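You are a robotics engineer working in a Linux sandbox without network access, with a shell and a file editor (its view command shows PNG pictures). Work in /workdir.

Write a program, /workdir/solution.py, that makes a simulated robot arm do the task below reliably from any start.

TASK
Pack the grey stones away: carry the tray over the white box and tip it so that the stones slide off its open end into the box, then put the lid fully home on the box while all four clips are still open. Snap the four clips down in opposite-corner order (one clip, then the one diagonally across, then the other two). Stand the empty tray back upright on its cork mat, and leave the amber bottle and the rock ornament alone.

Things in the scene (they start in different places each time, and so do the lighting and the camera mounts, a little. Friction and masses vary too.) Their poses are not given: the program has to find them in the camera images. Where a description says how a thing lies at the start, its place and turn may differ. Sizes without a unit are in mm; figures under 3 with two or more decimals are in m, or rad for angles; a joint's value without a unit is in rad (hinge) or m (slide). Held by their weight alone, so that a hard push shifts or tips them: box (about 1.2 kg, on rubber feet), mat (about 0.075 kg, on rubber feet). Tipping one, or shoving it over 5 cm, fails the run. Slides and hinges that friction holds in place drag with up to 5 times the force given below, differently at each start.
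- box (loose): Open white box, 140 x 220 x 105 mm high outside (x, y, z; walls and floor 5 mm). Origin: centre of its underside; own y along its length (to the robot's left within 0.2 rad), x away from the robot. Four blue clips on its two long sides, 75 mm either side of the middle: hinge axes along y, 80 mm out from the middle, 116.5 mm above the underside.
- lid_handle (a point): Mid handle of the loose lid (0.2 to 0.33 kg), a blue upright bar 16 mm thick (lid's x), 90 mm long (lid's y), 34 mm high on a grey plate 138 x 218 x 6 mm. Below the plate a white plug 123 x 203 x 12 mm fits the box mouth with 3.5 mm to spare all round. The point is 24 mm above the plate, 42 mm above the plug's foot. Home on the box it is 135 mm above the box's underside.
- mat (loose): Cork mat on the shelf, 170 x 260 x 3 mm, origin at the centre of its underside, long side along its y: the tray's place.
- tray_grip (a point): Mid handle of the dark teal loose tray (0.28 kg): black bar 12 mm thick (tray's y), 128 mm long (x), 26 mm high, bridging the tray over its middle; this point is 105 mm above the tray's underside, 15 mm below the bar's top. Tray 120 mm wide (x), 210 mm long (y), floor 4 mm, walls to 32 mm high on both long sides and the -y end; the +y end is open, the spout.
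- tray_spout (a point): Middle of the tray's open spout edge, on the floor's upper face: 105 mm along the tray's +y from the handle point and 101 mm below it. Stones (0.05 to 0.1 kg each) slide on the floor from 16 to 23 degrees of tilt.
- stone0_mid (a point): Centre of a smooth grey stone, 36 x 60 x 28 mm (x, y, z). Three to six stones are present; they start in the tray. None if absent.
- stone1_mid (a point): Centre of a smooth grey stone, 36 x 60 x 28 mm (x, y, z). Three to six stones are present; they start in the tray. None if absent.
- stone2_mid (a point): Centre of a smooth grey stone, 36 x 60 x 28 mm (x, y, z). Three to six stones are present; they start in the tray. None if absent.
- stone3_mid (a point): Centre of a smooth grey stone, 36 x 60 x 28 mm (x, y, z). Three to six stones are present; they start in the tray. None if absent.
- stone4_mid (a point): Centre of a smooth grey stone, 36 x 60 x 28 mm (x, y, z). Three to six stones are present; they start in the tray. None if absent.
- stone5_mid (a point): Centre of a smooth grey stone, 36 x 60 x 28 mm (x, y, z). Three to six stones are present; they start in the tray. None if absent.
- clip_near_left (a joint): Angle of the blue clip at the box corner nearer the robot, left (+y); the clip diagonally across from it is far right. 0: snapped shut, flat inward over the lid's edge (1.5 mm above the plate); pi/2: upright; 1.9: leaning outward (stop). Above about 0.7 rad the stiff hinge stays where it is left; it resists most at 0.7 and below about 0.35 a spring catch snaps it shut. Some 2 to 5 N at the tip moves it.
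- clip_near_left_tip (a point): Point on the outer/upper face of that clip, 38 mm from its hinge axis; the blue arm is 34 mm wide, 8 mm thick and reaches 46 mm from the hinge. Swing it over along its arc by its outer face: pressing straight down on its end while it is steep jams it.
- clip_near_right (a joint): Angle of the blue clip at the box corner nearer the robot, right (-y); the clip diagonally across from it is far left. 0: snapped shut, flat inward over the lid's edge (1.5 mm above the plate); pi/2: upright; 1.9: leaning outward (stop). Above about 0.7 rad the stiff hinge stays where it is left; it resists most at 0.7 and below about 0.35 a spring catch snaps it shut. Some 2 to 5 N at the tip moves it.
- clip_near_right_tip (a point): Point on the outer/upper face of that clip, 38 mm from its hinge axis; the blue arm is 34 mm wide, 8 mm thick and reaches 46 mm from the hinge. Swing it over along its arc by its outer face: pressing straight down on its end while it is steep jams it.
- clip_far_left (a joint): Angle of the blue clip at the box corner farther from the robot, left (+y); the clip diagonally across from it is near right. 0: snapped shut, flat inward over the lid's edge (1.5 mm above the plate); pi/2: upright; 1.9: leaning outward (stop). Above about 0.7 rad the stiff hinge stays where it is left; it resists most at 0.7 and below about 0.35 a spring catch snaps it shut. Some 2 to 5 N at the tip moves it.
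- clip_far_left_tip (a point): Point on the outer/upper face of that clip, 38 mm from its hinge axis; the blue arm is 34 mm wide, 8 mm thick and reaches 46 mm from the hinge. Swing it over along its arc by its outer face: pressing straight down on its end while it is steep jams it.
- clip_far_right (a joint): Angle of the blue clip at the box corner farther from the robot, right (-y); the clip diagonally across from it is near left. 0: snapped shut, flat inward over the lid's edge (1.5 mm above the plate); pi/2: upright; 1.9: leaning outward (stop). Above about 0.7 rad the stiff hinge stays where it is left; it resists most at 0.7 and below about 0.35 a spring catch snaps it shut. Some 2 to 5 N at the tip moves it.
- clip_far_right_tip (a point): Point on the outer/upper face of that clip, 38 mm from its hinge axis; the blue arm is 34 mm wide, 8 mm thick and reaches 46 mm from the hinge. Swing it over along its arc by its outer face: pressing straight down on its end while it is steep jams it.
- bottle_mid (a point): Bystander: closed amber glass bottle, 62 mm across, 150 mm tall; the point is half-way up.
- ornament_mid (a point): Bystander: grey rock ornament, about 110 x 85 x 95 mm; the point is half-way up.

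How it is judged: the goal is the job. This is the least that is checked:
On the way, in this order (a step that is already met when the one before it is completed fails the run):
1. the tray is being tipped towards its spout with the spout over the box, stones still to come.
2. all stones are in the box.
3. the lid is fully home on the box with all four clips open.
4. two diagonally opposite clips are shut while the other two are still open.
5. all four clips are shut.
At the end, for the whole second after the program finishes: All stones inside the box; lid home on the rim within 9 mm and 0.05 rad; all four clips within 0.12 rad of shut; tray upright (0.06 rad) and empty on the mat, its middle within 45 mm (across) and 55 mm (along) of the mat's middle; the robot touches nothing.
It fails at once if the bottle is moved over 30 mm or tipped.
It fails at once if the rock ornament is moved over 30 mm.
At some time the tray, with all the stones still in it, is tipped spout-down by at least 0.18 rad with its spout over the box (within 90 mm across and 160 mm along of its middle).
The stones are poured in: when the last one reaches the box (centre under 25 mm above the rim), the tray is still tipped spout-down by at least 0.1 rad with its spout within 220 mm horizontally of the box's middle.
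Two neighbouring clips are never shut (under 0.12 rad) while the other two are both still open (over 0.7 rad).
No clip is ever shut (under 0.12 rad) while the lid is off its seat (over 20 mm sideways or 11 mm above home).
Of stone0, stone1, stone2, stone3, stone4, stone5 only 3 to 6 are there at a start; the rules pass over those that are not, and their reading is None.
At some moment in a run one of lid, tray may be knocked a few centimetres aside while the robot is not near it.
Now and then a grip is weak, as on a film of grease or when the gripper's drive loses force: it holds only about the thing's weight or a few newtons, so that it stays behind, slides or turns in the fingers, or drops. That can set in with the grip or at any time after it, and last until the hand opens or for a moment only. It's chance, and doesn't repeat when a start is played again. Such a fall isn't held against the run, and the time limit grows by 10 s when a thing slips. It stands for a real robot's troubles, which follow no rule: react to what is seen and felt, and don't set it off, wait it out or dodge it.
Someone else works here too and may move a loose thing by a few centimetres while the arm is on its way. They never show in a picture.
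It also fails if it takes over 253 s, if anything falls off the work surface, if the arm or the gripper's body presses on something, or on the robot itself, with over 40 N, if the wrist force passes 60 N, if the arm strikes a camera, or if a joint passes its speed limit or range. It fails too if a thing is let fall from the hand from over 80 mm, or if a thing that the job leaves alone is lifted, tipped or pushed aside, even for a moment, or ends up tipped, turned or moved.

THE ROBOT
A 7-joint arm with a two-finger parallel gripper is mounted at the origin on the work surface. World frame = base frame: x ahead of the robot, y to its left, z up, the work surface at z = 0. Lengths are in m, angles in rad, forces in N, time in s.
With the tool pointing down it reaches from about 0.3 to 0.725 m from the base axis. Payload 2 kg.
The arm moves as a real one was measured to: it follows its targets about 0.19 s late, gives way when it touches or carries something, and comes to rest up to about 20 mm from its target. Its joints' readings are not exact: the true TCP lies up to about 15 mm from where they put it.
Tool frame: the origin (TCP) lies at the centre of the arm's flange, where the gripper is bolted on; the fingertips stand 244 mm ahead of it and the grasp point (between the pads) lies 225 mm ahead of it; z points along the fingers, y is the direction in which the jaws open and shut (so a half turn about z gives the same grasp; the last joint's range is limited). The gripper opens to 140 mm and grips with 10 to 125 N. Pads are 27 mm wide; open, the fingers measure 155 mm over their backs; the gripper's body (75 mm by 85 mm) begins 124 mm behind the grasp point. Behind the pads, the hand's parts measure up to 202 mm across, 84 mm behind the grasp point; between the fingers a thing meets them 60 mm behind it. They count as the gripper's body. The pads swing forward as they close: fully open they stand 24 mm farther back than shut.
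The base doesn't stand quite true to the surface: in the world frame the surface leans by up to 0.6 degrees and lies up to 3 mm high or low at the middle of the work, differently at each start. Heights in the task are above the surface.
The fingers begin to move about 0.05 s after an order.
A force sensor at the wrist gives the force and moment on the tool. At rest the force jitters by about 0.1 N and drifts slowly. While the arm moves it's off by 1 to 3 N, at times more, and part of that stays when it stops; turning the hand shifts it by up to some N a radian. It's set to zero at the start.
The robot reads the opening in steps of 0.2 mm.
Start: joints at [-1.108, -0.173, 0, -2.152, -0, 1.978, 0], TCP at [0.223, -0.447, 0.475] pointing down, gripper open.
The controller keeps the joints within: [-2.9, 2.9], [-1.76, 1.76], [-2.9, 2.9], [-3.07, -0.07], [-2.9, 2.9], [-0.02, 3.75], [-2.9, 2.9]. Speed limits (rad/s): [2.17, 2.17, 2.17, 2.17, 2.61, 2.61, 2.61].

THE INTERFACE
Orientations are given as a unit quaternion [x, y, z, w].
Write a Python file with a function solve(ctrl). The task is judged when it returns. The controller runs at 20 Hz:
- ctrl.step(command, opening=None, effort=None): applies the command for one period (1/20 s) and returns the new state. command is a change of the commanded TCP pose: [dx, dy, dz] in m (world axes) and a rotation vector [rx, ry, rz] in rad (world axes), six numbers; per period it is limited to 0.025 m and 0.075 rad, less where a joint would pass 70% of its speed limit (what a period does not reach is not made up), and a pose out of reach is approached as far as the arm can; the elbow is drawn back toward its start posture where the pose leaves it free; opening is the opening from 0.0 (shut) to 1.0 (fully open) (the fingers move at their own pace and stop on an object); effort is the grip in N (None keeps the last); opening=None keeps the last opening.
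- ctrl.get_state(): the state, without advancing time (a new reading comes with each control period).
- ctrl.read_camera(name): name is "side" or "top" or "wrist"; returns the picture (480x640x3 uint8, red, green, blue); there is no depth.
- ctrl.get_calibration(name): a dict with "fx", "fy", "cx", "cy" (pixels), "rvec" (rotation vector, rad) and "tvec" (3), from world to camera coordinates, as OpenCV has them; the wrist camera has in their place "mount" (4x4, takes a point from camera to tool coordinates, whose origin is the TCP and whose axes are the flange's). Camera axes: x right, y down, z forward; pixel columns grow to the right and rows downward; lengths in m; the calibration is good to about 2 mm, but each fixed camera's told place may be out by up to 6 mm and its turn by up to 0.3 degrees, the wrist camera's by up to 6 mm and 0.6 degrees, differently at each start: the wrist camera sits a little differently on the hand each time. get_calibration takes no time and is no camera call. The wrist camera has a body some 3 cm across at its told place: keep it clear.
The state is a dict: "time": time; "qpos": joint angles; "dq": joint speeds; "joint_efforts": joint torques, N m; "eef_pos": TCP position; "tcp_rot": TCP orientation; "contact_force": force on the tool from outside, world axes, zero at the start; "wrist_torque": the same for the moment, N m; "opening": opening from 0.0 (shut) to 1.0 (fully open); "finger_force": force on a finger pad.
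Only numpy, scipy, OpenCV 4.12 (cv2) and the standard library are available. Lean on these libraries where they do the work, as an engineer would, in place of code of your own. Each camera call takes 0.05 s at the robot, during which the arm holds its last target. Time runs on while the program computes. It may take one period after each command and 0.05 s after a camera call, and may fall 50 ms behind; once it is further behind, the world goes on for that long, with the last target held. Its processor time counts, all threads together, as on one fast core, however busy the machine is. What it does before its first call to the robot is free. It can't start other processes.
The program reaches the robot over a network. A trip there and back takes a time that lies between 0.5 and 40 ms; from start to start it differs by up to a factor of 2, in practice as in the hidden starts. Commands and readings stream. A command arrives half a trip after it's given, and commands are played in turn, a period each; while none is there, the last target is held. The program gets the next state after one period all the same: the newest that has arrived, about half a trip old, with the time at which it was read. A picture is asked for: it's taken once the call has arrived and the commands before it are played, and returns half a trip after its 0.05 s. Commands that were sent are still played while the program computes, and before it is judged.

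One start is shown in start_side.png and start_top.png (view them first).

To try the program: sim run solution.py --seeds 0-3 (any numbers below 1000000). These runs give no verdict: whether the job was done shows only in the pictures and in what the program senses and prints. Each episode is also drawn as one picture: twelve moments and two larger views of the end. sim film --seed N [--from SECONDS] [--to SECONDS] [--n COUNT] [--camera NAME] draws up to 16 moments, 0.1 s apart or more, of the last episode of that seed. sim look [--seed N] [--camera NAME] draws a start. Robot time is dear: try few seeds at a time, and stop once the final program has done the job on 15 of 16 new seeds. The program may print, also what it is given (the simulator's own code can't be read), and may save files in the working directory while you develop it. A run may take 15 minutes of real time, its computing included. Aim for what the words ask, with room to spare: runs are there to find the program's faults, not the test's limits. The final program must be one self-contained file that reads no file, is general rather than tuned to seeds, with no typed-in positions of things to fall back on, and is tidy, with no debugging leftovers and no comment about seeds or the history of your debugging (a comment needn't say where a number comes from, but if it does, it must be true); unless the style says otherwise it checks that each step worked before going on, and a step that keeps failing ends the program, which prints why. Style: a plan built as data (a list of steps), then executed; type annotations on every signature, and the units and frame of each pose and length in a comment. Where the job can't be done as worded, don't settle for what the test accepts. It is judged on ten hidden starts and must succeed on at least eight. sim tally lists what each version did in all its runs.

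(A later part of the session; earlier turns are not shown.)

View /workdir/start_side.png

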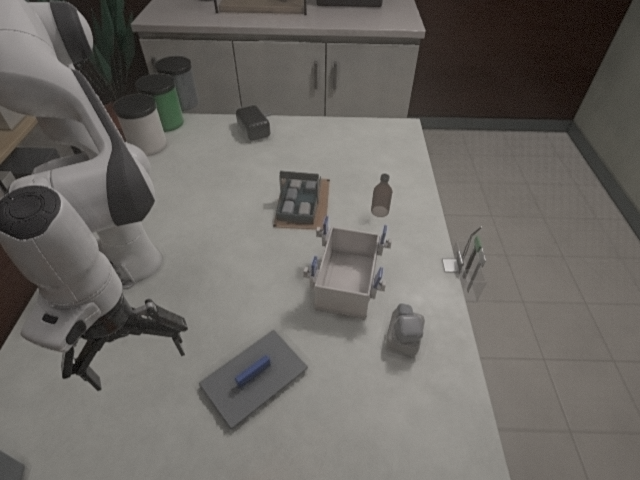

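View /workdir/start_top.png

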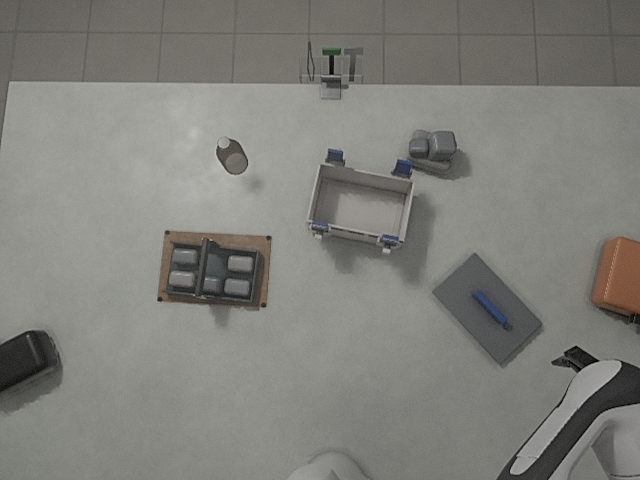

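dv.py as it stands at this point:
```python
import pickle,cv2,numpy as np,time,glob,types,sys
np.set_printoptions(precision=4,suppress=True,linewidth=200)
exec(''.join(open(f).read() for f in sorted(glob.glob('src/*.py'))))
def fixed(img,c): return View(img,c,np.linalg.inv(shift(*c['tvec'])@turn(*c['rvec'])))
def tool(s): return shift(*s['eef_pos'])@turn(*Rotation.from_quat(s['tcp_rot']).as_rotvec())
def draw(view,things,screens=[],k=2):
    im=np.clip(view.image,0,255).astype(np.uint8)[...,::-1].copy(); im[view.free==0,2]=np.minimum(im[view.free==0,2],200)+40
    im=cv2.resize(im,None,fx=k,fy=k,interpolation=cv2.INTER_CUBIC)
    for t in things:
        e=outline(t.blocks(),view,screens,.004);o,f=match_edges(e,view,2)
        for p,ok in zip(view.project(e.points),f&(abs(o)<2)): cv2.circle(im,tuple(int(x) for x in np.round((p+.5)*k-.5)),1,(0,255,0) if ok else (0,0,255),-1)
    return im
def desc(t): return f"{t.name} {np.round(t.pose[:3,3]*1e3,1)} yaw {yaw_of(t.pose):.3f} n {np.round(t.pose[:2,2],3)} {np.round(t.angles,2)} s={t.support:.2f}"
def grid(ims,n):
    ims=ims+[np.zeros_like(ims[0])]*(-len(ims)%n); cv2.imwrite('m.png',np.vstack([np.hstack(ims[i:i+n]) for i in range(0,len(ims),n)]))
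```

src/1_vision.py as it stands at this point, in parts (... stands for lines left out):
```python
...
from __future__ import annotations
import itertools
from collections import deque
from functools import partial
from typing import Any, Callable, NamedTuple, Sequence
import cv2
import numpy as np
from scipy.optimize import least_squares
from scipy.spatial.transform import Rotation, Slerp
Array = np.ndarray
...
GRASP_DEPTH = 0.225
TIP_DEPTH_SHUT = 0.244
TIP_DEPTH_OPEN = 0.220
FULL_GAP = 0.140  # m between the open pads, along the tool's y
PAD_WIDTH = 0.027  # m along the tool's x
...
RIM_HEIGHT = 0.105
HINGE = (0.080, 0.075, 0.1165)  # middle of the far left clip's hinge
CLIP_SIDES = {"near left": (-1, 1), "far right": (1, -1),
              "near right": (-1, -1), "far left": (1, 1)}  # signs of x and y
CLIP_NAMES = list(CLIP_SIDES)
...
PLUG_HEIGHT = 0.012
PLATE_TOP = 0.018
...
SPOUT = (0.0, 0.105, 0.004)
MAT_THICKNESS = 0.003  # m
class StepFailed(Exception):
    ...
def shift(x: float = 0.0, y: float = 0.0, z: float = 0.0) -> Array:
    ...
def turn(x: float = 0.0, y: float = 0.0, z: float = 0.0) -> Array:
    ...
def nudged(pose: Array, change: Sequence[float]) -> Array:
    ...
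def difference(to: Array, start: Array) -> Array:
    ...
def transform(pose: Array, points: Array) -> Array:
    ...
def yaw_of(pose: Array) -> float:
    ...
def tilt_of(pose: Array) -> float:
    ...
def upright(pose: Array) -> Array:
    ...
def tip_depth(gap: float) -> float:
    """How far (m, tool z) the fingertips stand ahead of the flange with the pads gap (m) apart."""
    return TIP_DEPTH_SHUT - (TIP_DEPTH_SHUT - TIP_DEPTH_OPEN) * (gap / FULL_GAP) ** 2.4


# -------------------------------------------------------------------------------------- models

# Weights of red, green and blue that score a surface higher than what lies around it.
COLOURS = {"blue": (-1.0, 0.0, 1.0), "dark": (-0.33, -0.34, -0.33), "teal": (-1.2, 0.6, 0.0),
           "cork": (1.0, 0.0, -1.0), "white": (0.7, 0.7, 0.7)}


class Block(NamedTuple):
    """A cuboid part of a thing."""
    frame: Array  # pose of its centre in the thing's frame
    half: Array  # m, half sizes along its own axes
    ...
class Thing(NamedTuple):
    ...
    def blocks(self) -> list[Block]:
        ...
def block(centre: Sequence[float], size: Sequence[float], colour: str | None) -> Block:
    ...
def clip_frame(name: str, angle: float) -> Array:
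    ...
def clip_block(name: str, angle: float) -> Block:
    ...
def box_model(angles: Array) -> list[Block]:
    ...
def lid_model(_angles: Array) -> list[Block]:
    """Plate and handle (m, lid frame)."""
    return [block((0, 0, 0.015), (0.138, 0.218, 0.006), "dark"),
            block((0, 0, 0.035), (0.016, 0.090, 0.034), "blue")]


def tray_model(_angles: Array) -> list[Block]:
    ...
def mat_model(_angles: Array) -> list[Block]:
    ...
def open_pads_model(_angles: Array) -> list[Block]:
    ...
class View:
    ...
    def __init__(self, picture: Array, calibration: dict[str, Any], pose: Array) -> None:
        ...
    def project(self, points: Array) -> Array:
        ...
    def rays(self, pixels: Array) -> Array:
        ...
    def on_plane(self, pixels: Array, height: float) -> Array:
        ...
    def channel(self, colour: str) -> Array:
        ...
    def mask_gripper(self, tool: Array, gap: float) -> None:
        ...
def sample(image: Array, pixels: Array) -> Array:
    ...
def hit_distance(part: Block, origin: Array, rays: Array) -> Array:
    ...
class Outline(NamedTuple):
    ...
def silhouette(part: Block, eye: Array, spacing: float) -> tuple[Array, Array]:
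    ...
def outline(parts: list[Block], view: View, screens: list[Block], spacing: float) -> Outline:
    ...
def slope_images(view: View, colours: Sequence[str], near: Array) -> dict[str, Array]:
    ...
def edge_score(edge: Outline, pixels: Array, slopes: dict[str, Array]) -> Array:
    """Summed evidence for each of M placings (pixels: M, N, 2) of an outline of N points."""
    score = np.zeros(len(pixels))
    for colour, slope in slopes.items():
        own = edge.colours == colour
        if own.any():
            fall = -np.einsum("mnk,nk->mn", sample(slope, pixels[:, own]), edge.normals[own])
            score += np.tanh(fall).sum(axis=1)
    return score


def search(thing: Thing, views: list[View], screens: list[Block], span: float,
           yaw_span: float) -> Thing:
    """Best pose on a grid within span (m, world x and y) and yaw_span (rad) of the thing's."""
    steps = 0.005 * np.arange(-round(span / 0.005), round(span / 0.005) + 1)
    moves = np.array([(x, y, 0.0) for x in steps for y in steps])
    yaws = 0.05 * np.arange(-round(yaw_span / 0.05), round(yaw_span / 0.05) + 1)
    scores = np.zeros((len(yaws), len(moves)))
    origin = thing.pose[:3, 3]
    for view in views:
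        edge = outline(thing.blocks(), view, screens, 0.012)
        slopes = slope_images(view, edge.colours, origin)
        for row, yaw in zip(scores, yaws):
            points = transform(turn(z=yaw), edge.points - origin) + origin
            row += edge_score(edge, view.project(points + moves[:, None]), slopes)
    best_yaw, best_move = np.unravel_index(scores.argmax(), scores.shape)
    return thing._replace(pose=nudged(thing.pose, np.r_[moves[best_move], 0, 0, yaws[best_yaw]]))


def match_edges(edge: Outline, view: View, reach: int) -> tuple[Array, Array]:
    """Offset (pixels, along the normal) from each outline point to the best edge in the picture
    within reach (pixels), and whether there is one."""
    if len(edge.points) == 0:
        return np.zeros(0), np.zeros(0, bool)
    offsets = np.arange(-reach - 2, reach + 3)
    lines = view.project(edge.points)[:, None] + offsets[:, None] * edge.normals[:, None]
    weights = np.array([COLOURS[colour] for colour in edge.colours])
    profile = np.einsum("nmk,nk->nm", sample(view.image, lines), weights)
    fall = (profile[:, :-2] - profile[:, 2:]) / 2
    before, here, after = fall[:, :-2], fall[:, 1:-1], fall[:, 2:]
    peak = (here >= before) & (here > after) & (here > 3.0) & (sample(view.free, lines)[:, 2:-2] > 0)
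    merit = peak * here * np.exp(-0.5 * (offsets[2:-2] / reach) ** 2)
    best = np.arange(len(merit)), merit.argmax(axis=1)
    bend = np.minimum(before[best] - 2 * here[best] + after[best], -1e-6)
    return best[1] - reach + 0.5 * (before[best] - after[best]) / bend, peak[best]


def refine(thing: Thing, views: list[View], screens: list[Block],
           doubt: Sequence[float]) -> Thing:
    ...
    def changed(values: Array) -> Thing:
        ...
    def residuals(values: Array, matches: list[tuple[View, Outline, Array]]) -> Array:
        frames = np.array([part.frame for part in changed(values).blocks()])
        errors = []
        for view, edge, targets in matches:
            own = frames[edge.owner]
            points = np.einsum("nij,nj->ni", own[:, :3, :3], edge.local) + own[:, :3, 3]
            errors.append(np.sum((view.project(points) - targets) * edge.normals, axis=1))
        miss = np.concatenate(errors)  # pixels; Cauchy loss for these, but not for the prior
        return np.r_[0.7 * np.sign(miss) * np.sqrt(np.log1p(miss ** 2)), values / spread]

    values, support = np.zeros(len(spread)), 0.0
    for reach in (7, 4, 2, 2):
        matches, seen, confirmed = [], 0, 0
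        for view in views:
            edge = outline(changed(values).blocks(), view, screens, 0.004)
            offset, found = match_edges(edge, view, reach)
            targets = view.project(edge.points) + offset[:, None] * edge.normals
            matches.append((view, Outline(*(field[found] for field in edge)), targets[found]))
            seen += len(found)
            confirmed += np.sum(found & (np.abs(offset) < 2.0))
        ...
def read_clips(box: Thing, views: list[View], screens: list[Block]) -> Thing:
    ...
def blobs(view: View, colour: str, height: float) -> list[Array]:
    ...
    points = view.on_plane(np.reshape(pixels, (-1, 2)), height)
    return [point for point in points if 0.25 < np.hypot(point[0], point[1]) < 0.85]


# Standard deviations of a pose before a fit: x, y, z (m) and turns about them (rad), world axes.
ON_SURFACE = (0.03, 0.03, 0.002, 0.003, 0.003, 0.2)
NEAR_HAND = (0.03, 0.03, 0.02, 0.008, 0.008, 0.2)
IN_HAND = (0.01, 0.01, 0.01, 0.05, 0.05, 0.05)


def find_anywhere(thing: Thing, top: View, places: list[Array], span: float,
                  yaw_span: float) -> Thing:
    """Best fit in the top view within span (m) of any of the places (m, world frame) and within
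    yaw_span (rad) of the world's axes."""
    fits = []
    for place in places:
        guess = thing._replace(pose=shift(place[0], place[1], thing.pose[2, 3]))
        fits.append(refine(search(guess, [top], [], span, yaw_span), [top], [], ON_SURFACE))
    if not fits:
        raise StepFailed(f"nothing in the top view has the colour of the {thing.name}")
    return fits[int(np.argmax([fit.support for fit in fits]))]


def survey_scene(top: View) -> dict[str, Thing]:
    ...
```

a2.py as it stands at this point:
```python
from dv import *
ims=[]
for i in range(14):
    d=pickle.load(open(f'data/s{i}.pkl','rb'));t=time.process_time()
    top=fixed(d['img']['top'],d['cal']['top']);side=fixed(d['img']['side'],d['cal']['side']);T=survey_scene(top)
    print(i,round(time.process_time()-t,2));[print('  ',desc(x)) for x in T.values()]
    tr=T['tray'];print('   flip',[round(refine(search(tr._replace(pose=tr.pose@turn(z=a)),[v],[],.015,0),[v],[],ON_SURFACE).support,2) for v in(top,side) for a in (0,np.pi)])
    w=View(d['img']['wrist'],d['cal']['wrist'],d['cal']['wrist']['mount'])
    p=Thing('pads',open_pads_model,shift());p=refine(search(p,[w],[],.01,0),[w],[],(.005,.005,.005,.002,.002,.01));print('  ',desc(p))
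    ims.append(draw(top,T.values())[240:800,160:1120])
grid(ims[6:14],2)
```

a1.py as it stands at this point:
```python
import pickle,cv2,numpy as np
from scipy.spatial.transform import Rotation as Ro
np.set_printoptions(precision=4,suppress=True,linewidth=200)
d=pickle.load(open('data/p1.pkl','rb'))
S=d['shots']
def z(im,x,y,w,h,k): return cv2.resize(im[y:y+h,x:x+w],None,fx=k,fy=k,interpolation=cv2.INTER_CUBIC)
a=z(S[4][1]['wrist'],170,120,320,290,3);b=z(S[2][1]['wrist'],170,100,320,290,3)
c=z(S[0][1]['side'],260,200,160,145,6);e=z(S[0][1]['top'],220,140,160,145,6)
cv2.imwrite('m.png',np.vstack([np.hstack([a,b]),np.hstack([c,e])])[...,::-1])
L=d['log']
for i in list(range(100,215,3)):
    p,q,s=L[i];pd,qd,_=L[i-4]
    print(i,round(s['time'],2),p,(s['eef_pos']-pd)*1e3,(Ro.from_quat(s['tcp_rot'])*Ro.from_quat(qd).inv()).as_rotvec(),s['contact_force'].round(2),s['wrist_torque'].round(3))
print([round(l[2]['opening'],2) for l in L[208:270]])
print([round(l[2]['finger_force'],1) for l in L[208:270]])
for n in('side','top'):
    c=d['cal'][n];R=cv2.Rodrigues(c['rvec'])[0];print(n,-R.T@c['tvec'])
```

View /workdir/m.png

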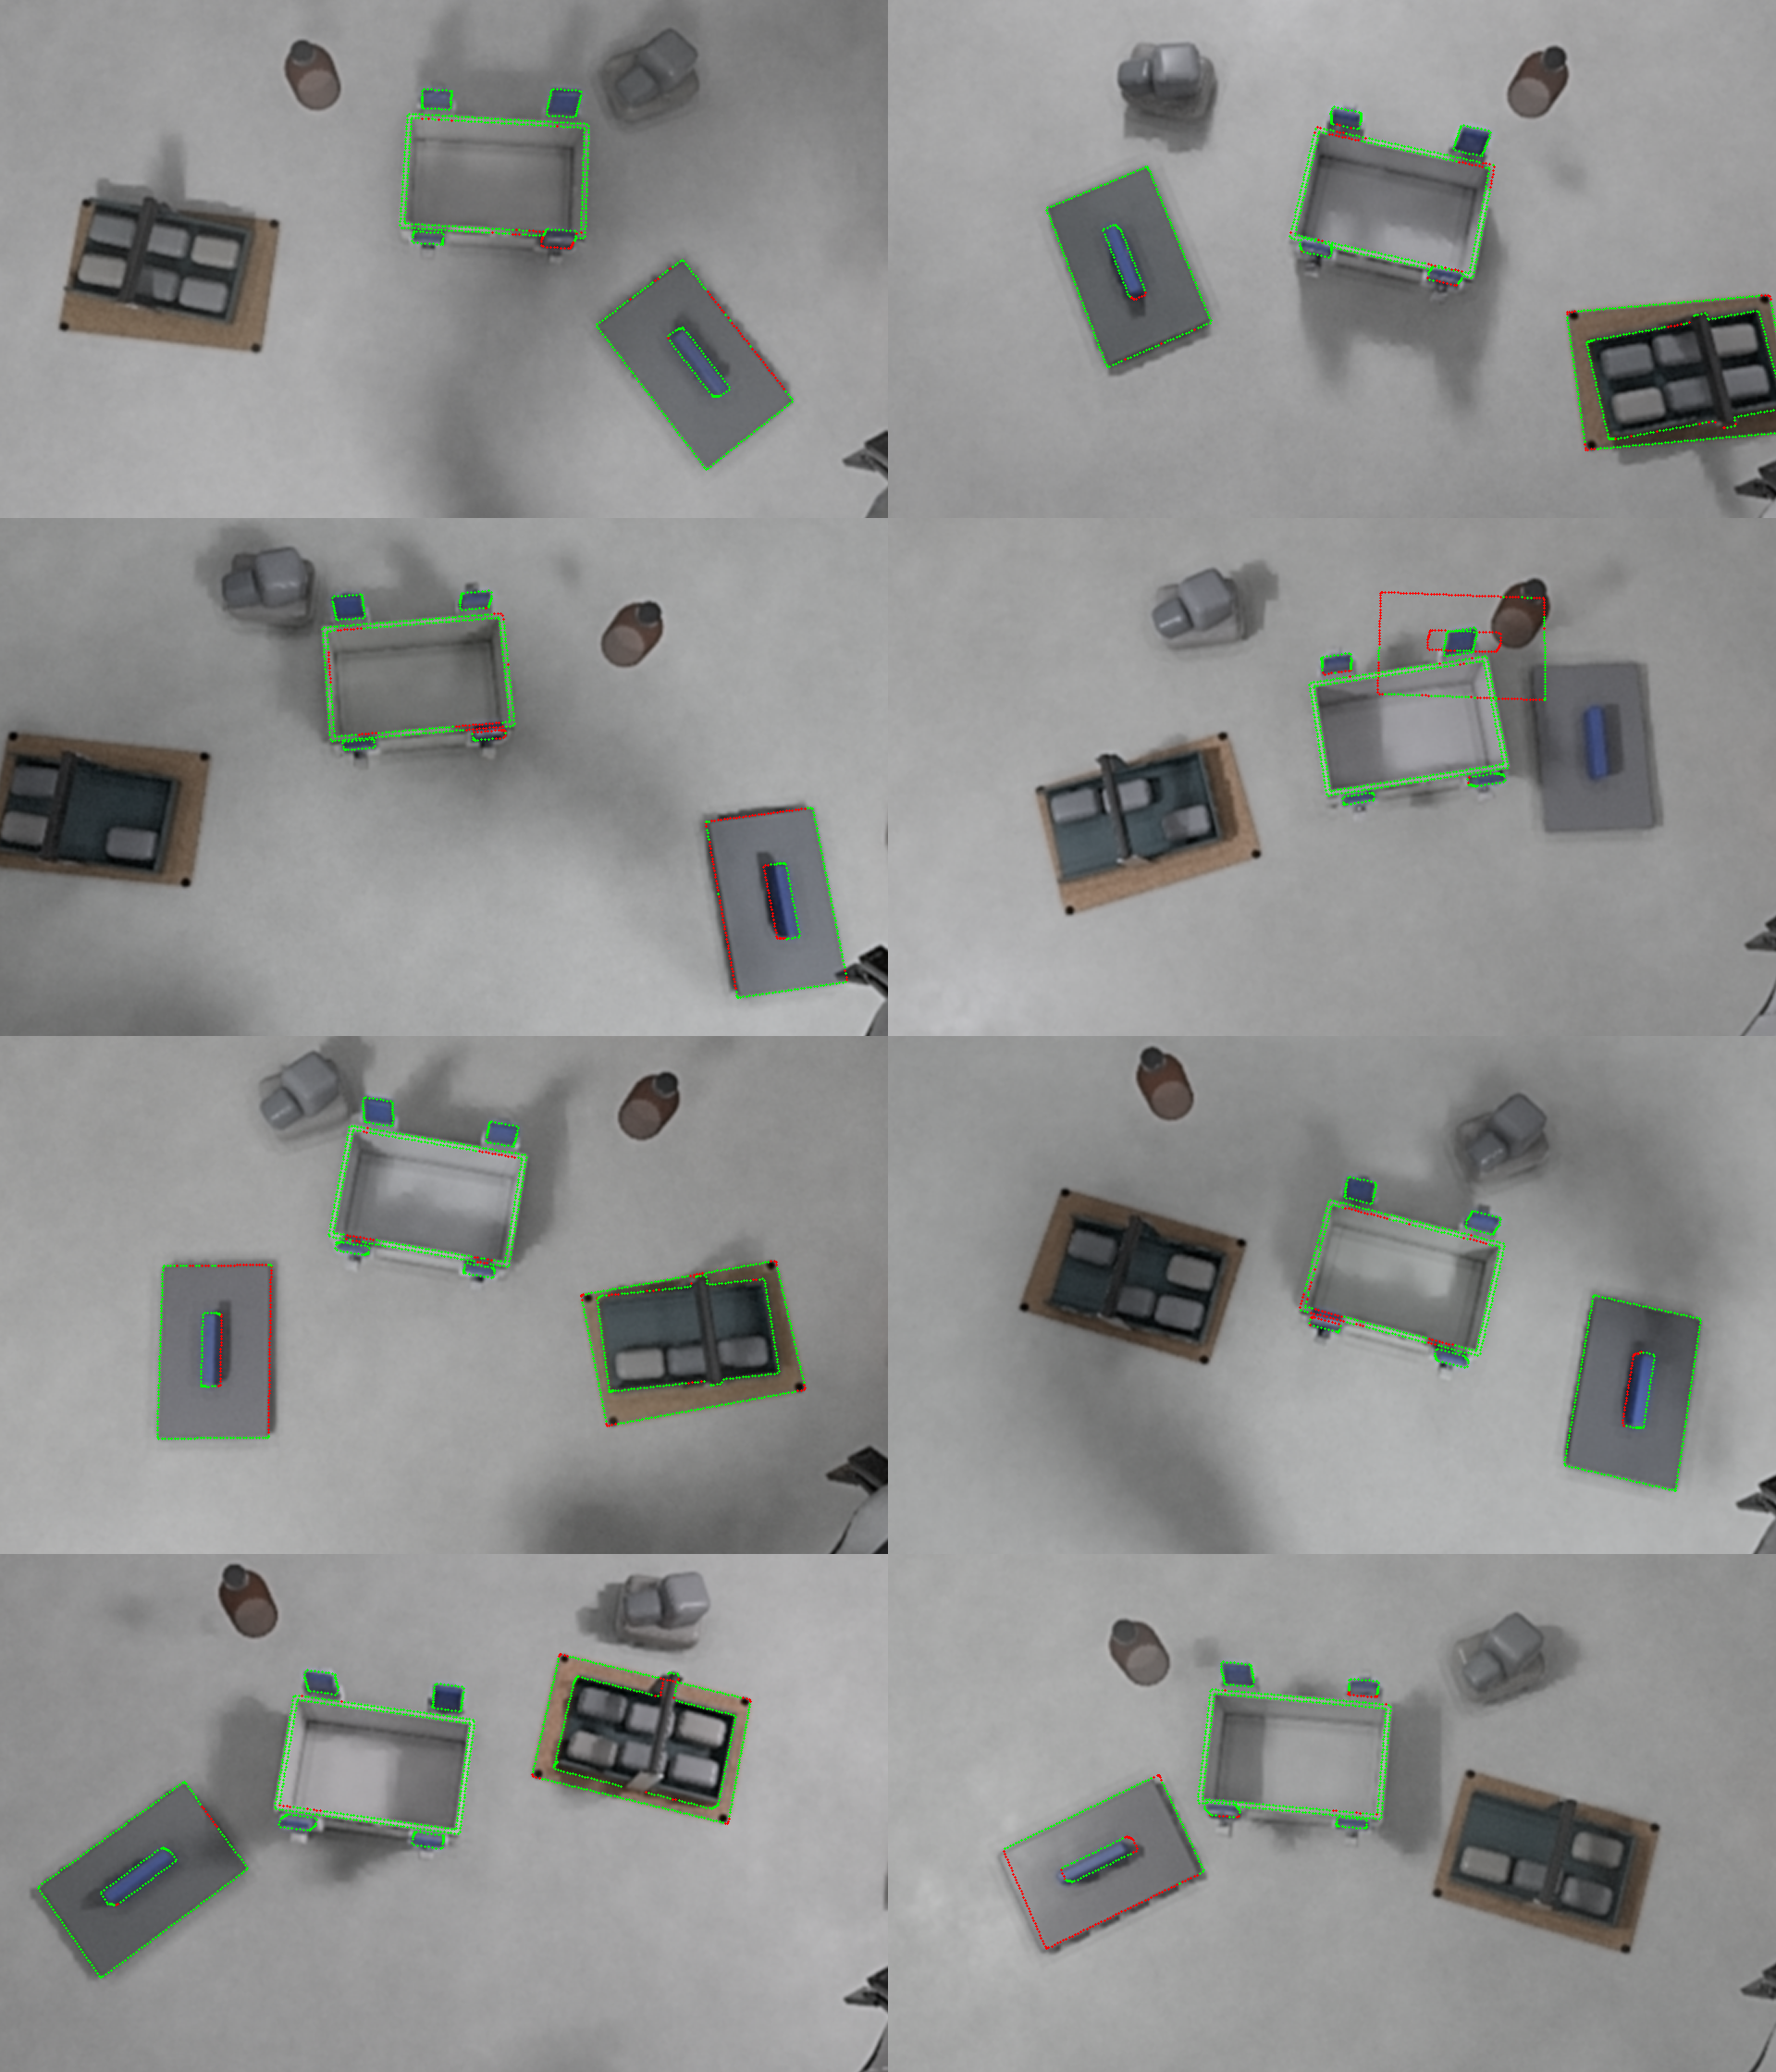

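```bash
cd /workdir; python3 - <<'E'
s=open('src/1_vision.py').read()
s=s.replace('''           "cork": (1.0, 0.0, -1.0), "white": (0.7, 0.7, 0.7)}
''','''           "cork": (1.0, 0.0, -1.0), "white": (0.7, 0.7, 0.7), "glossy": (0.33, 0.34, 0.33)}
EITHER_WAY = "glossy"  # this one may also score lower than its surroundings
''')
s=s.replace('(0.138, 0.218, 0.006), "dark")','(0.138, 0.218, 0.006), "glossy")')
s=s.replace('score += np.tanh(fall).sum(axis=1)','score += np.tanh(np.abs(fall) if colour == EITHER_WAY else fall).sum(axis=1)')
s=s.replace('''profile[:, 2:]) / 2
''','''profile[:, 2:]) / 2
    fall = np.where((edge.colours == EITHER_WAY)[:, None], np.abs(fall), fall)
''')
s=s.replace("merit = peak * here * np.exp(","merit = np.sqrt(peak * np.abs(here)) * np.exp(")
s=s.replace('''    origin = thing.pose[:3, 3]
    for view in views:
        edge = outline(thing.blocks(), view, screens, 0.012)
        slopes = slope_images(view, edge.colours, origin)
        for row, yaw in zip(scores, yaws):
            points = transform(turn(z=yaw), edge.points - origin) + origin
            row += edge_score(edge, view.project(points + moves[:, None]), slopes)
''','''    for view in views:
        colours = [part.colour for part in thing.blocks() if part.colour]
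        slopes = slope_images(view, colours, thing.pose[:3, 3])
        for row, yaw in zip(scores, yaws):
            turned = thing._replace(pose=nudged(thing.pose, (0, 0, 0, 0, 0, yaw)))
            edge = outline(turned.blocks(), view, screens, 0.012)
            row += edge_score(edge, view.project(edge.points + moves[:, None]), slopes)
''')
i=s.index('def find_anywhere')
s=s[:i]+'''def fit_near(thing: Thing, top: View, place: Array, span: float, yaw_span: float) -> Thing:
    """Best fit in the top view within span (m) of place (m, world frame) and within yaw_span
    (rad) of the world's axes."""
    guess = thing._replace(pose=shift(place[0], place[1]))
    return refine(search(guess, [top], [], span, yaw_span), [top], [], ON_SURFACE)


def best_fit(fits: list[Thing], name: str) -> Thing:
    """The fit with the most support, which must be believable."""
    supports = [fit.support for fit in fits]
    if max(supports, default=0.0) < MIN_SUPPORT:
        raise StepFailed(f"the {name} cannot be made out in the pictures")
    return fits[int(np.argmax(supports))]


def find_lid(top: View) -> Thing:
    """Find the lid, lying on the surface, from its blue handle."""
    lid = Thing("lid", lid_model, shift())
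    return best_fit([fit_near(lid, top, place, 0.01, np.pi / 2)
                     for place in blobs(top, "blue", 0.04)], "lid")


def find_box(top: View, lid: Thing) -> Thing:
    """Find the box amid the blue patches that are not the lid's handle."""
    box = Thing("box", box_model, shift(), np.full(len(CLIP_NAMES), 1.7))
    clips = [place for place in blobs(top, "blue", 0.14)
             if np.linalg.norm(place[:2] - lid.pose[:2, 3]) > 0.08]
    return best_fit([fit_near(box, top, np.mean(clips, axis=0), 0.09, 0.3)] if clips else [], "box")


def find_tray_and_mat(top: View) -> tuple[Thing, Thing]:
    """Find the cork-coloured patch on which the tray stands, its spout to the robot's left."""
    places = blobs(top, "cork", 0.0)
    mats = [fit_near(Thing("mat", mat_model, shift()), top, place, 0.05, 0.8) for place in places]
    trays = [fit_near(Thing("tray", tray_model, shift()), top, mat.pose[:3, 3], 0.05, 0.8)
             for mat in mats]
    if not mats:
        raise StepFailed("there is no cork mat in the top view")
    best = int(np.argmax([mat.support + tray.support for mat, tray in zip(mats, trays)]))
    return best_fit([trays[best]], "tray"), best_fit([mats[best]], "mat")
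'''
s=s.replace("IN_HAND = (0.01, 0.01, 0.01, 0.05, 0.05, 0.05)\n","IN_HAND = (0.01, 0.01, 0.01, 0.05, 0.05, 0.05)\nMIN_SUPPORT = 0.5\n")
open('src/1_vision.py','w').write(s)
E
cat > a2.py <<'E'
from dv import *
for i in range(14):
    d=pickle.load(open(f'data/s{i}.pkl','rb'));t=time.process_time()
    top=fixed(d['img']['top'],d['cal']['top']);l=find_lid(top);T=[l,find_box(top,l),*find_tray_and_mat(top)]
    print(i,round(time.process_time()-t,2),[(x.name,np.round(x.pose[:2,3]*1e3).tolist(),round(yaw_of(x.pose),2),round(x.support,2)) for x in T])
E
cat > a3.py <<'E'
from dv import *
d=pickle.load(open('data/p1.pkl','rb'));c=d['cal']['wrist'];S=d['shots']
top=fixed(S[0][1]['top'],d['cal']['top']);l=find_lid(top);b=find_box(top,l);tr,m=find_tray_and_mat(top)
for k in (0,1,3,7,8):
  w=View(S[k][1]['wrist'],c,c['mount'])
  p=Thing('pads',open_pads_model,shift());p=refine(search(p,[w],[],.01,0),[w],[],(.005,.005,.005,.002,.002,.01));print('  ',desc(p))
pi=draw(w,[p],k=6)[250*6:410*6,175*6:495*6]
for M in (c['mount'],np.linalg.inv(p.pose)@c['mount']):
  ims=[]
  for k,t in ((1,tr),(2,tr),(3,b),(4,b),(5,b),(6,b),(7,l),(8,l)):
    T=tool(S[k][0]);w=View(S[k][1]['wrist'],c,T@M);w.mask_gripper(T,S[k][0]['opening']*.14);t0=time.process_time()
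    f=refine(search(t,[w],[],.06,.3),[w],[],NEAR_HAND);print(k,desc(f),round(time.process_time()-t0,2));ims.append(draw(w,[f],k=1))
    if t is b: print(read_clips(f,[w],[]).angles)
cv2.imwrite('m.png',np.vstack([pi,np.hstack([ims[1],ims[3],ims[4]]),np.hstack(ims[5:8])]))
E
python3 a2.py; python3 a3.py
```

View /workdir/m.png

```text
0 1.06 [('lid', [620.0, 364.0], -1.01, 0.98), ('box', [606.0, 56.0], -0.19, 0.93), ('tray', [504.0, -219.0], 0.25, 0.84), ('mat', [518.0, -224.0], 0.14, 0.9)]
1 1.03 [('lid', [571.0, 265.0], -0.29, 0.92), ('box', [540.0, -8.0], 0.18, 0.94), ('tray', [425.0, -328.0], -0.14, 0.9), ('mat', [412.0, -321.0], -0.06, 0.74)]
2 1.02 [('lid', [514.0, 386.0], -0.26, 1.0), ('box', [585.0, 94.0], -0.16, 0.95), ('tray', [460.0, -345.0], -0.17, 0.9), ('mat', [457.0, -341.0], -0.26, 0.8)]
3 0.88 [('lid', [351.0, 266.0], 1.37, 0.97), ('box', [595.0, 94.0], 0.03, 0.85), ('tray', [421.0, -245.0], -0.24, 0.86), ('mat', [420.0, -253.0], -0.21, 0.87)]
4 1.05 [('lid', [458.0, 398.0], 1.23, 0.98), ('box', [562.0, 61.0], -0.17, 0.88), ('tray', [498.0, -240.0], -0.11, 0.85), ('mat', [479.0, -253.0], -0.2, 0.78)]
5 0.82 [('lid', [513.0, -352.0], 1.12, 0.83), ('box', [577.0, -84.0], -0.09, 0.94), ('tray', [537.0, 271.0], -0.3, 0.9), ('mat', [517.0, 267.0], -0.28, 0.67)]
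6 0.96 [('lid', [388.0, -309.0], -0.92, 0.93), ('box', [606.0, -56.0], -0.05, 0.92), ('tray', [510.0, 363.0], -0.18, 0.86), ('mat', [492.0, 356.0], -0.1, 0.7)]
7 1.2 [('lid', [476.0, 283.0], -1.05, 1.0), ('box', [571.0, -41.0], -0.11, 0.88), ('tray', [414.0, -422.0], 0.29, 0.93), ('mat', [419.0, -422.0], 0.2, 0.88)]
8 1.18 [('lid', [364.0, -427.0], -1.42, 0.88), ('box', [619.0, 33.0], 0.11, 0.91), ('tray', [452.0, 442.0], -0.13, 0.96), ('mat', [459.0, 433.0], -0.08, 0.89)]
9 1.22 [('lid', [545.0, -322.0], 1.55, 0.94), ('box', [566.0, -77.0], 0.11, 0.97), ('tray', [480.0, 280.0], 0.2, 0.84), ('mat', [476.0, 257.0], 0.25, 0.86)]
10 1.12 [('lid', [408.0, 292.0], -1.53, 0.83), ('box', [598.0, 24.0], -0.15, 0.93), ('tray', [443.0, -310.0], 0.13, 0.92), ('mat', [435.0, -322.0], 0.2, 0.89)]
11 1.37 [('lid', [407.0, -361.0], 1.41, 0.88), ('box', [519.0, -59.0], -0.19, 0.91), ('tray', [515.0, 284.0], -0.18, 0.79), ('mat', [518.0, 287.0], -0.22, 0.91)]
12 1.15 [('lid', [423.0, 385.0], 0.66, 0.98), ('box', [554.0, 93.0], -0.13, 0.98), ('tray', [603.0, -250.0], -0.24, 0.94), ('mat', [613.0, -251.0], -0.23, 0.89)]
13 0.89 [('lid', [443.0, 322.0], 0.45, 0.99), ('box', [567.0, 65.0], -0.1, 0.94), ('tray', [448.0, -245.0], -0.3, 0.88), ('mat', [443.0, -254.0], -0.3, 0.87)]
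   pads [ 4.8 -2.4 -3.2] yaw -0.001 n [-0. -0.] [] s=0.87
   pads [ 5.7 -2.4 -3.7] yaw 0.004 n [ 0. -0.] [] s=0.84
   pads [ 4.6 -2.5 -3. ] yaw -0.004 n [-0. -0.] [] s=0.84
   pads [ 5.  -2.5 -2.8] yaw -0.003 n [-0. -0.] [] s=0.82
   pads [ 5.1 -2.5 -2.8] yaw -0.003 n [-0. -0.] [] s=0.87
1 tray [ 508.1 -230.6    3.4] yaw 0.190 n [0.    0.014] [] s=0.94 0.08
2 tray [ 508.2 -228.2    4.4] yaw 0.194 n [-0.007  0.011] [] s=0.92 0.08
3 box [614.8  44.1  13.1] yaw -0.209 n [-0.014  0.007] [1.51 1.49 1.6  1.55] s=0.93 0.16
[1.5 1.4 1.6 1.4]
4 box [614.5  45.9  12.8] yaw -0.207 n [-0.014  0.006] [1.5  1.63 1.6  1.53] s=0.91 0.15
[1.5 0.7 1.6 0.6]
5 box [615.5  51.2   0.2] yaw -0.208 n [-0.005 -0.001] [1.51 1.63 1.62 1.53] s=0.70 0.13
[1.5 0.  1.7 0. ]
6 box [608.2  49.3  11.9] yaw -0.210 n [-0.002  0.008] [1.48 1.59 1.59 1.45] s=0.84 0.16
[1.5 1.6 1.6 1.5]
7 lid [630.7 359.4  13.4] yaw -1.025 n [-0.018  0.003] [] s=0.95 0.06
8 lid [628.3 361.5  11.8] yaw -1.022 n [-0.01  0.01] [] s=0.91 0.06
1 tray [ 503.5 -234.     0. ] yaw 0.189 n [-0.    -0.004] [] s=0.90 0.08
2 tray [ 503.5 -231.3    1.7] yaw 0.192 n [-0.007  0.011] [] s=0.92 0.08
3 box [609.5  42.5  10.2] yaw -0.213 n [-0.014  0.004] [1.51 1.6  1.6  1.48] s=0.92 0.16
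[1.5 1.6 1.6 1.5]
4 box [609.4  43.8  10.2] yaw -0.210 n [-0.017  0.009] [1.5  1.6  1.6  1.28] s=0.92 0.15
[1.5 1.  1.6 1.1]
5 box [610.1  49.4  -2.6] yaw -0.210 n [-0.005 -0.001] [1.51 1.63 1.62 1.53] s=0.68 0.13
[1.5 0.5 1.7 0. ]
6 box [610.8  44.4   9.6] yaw -0.212 n [-0.012  0.005] [1.47 1.59 1.58 1.51] s=0.85 0.17
[1.5 1.6 1.6 1.5]
7 lid [627.8 354.6  10.5] yaw -1.028 n [-0.018  0.003] [] s=0.95 0.06
8 lid [625.4 356.6   9.1] yaw -1.025 n [-0.011  0.009] [] s=0.91 0.06
```

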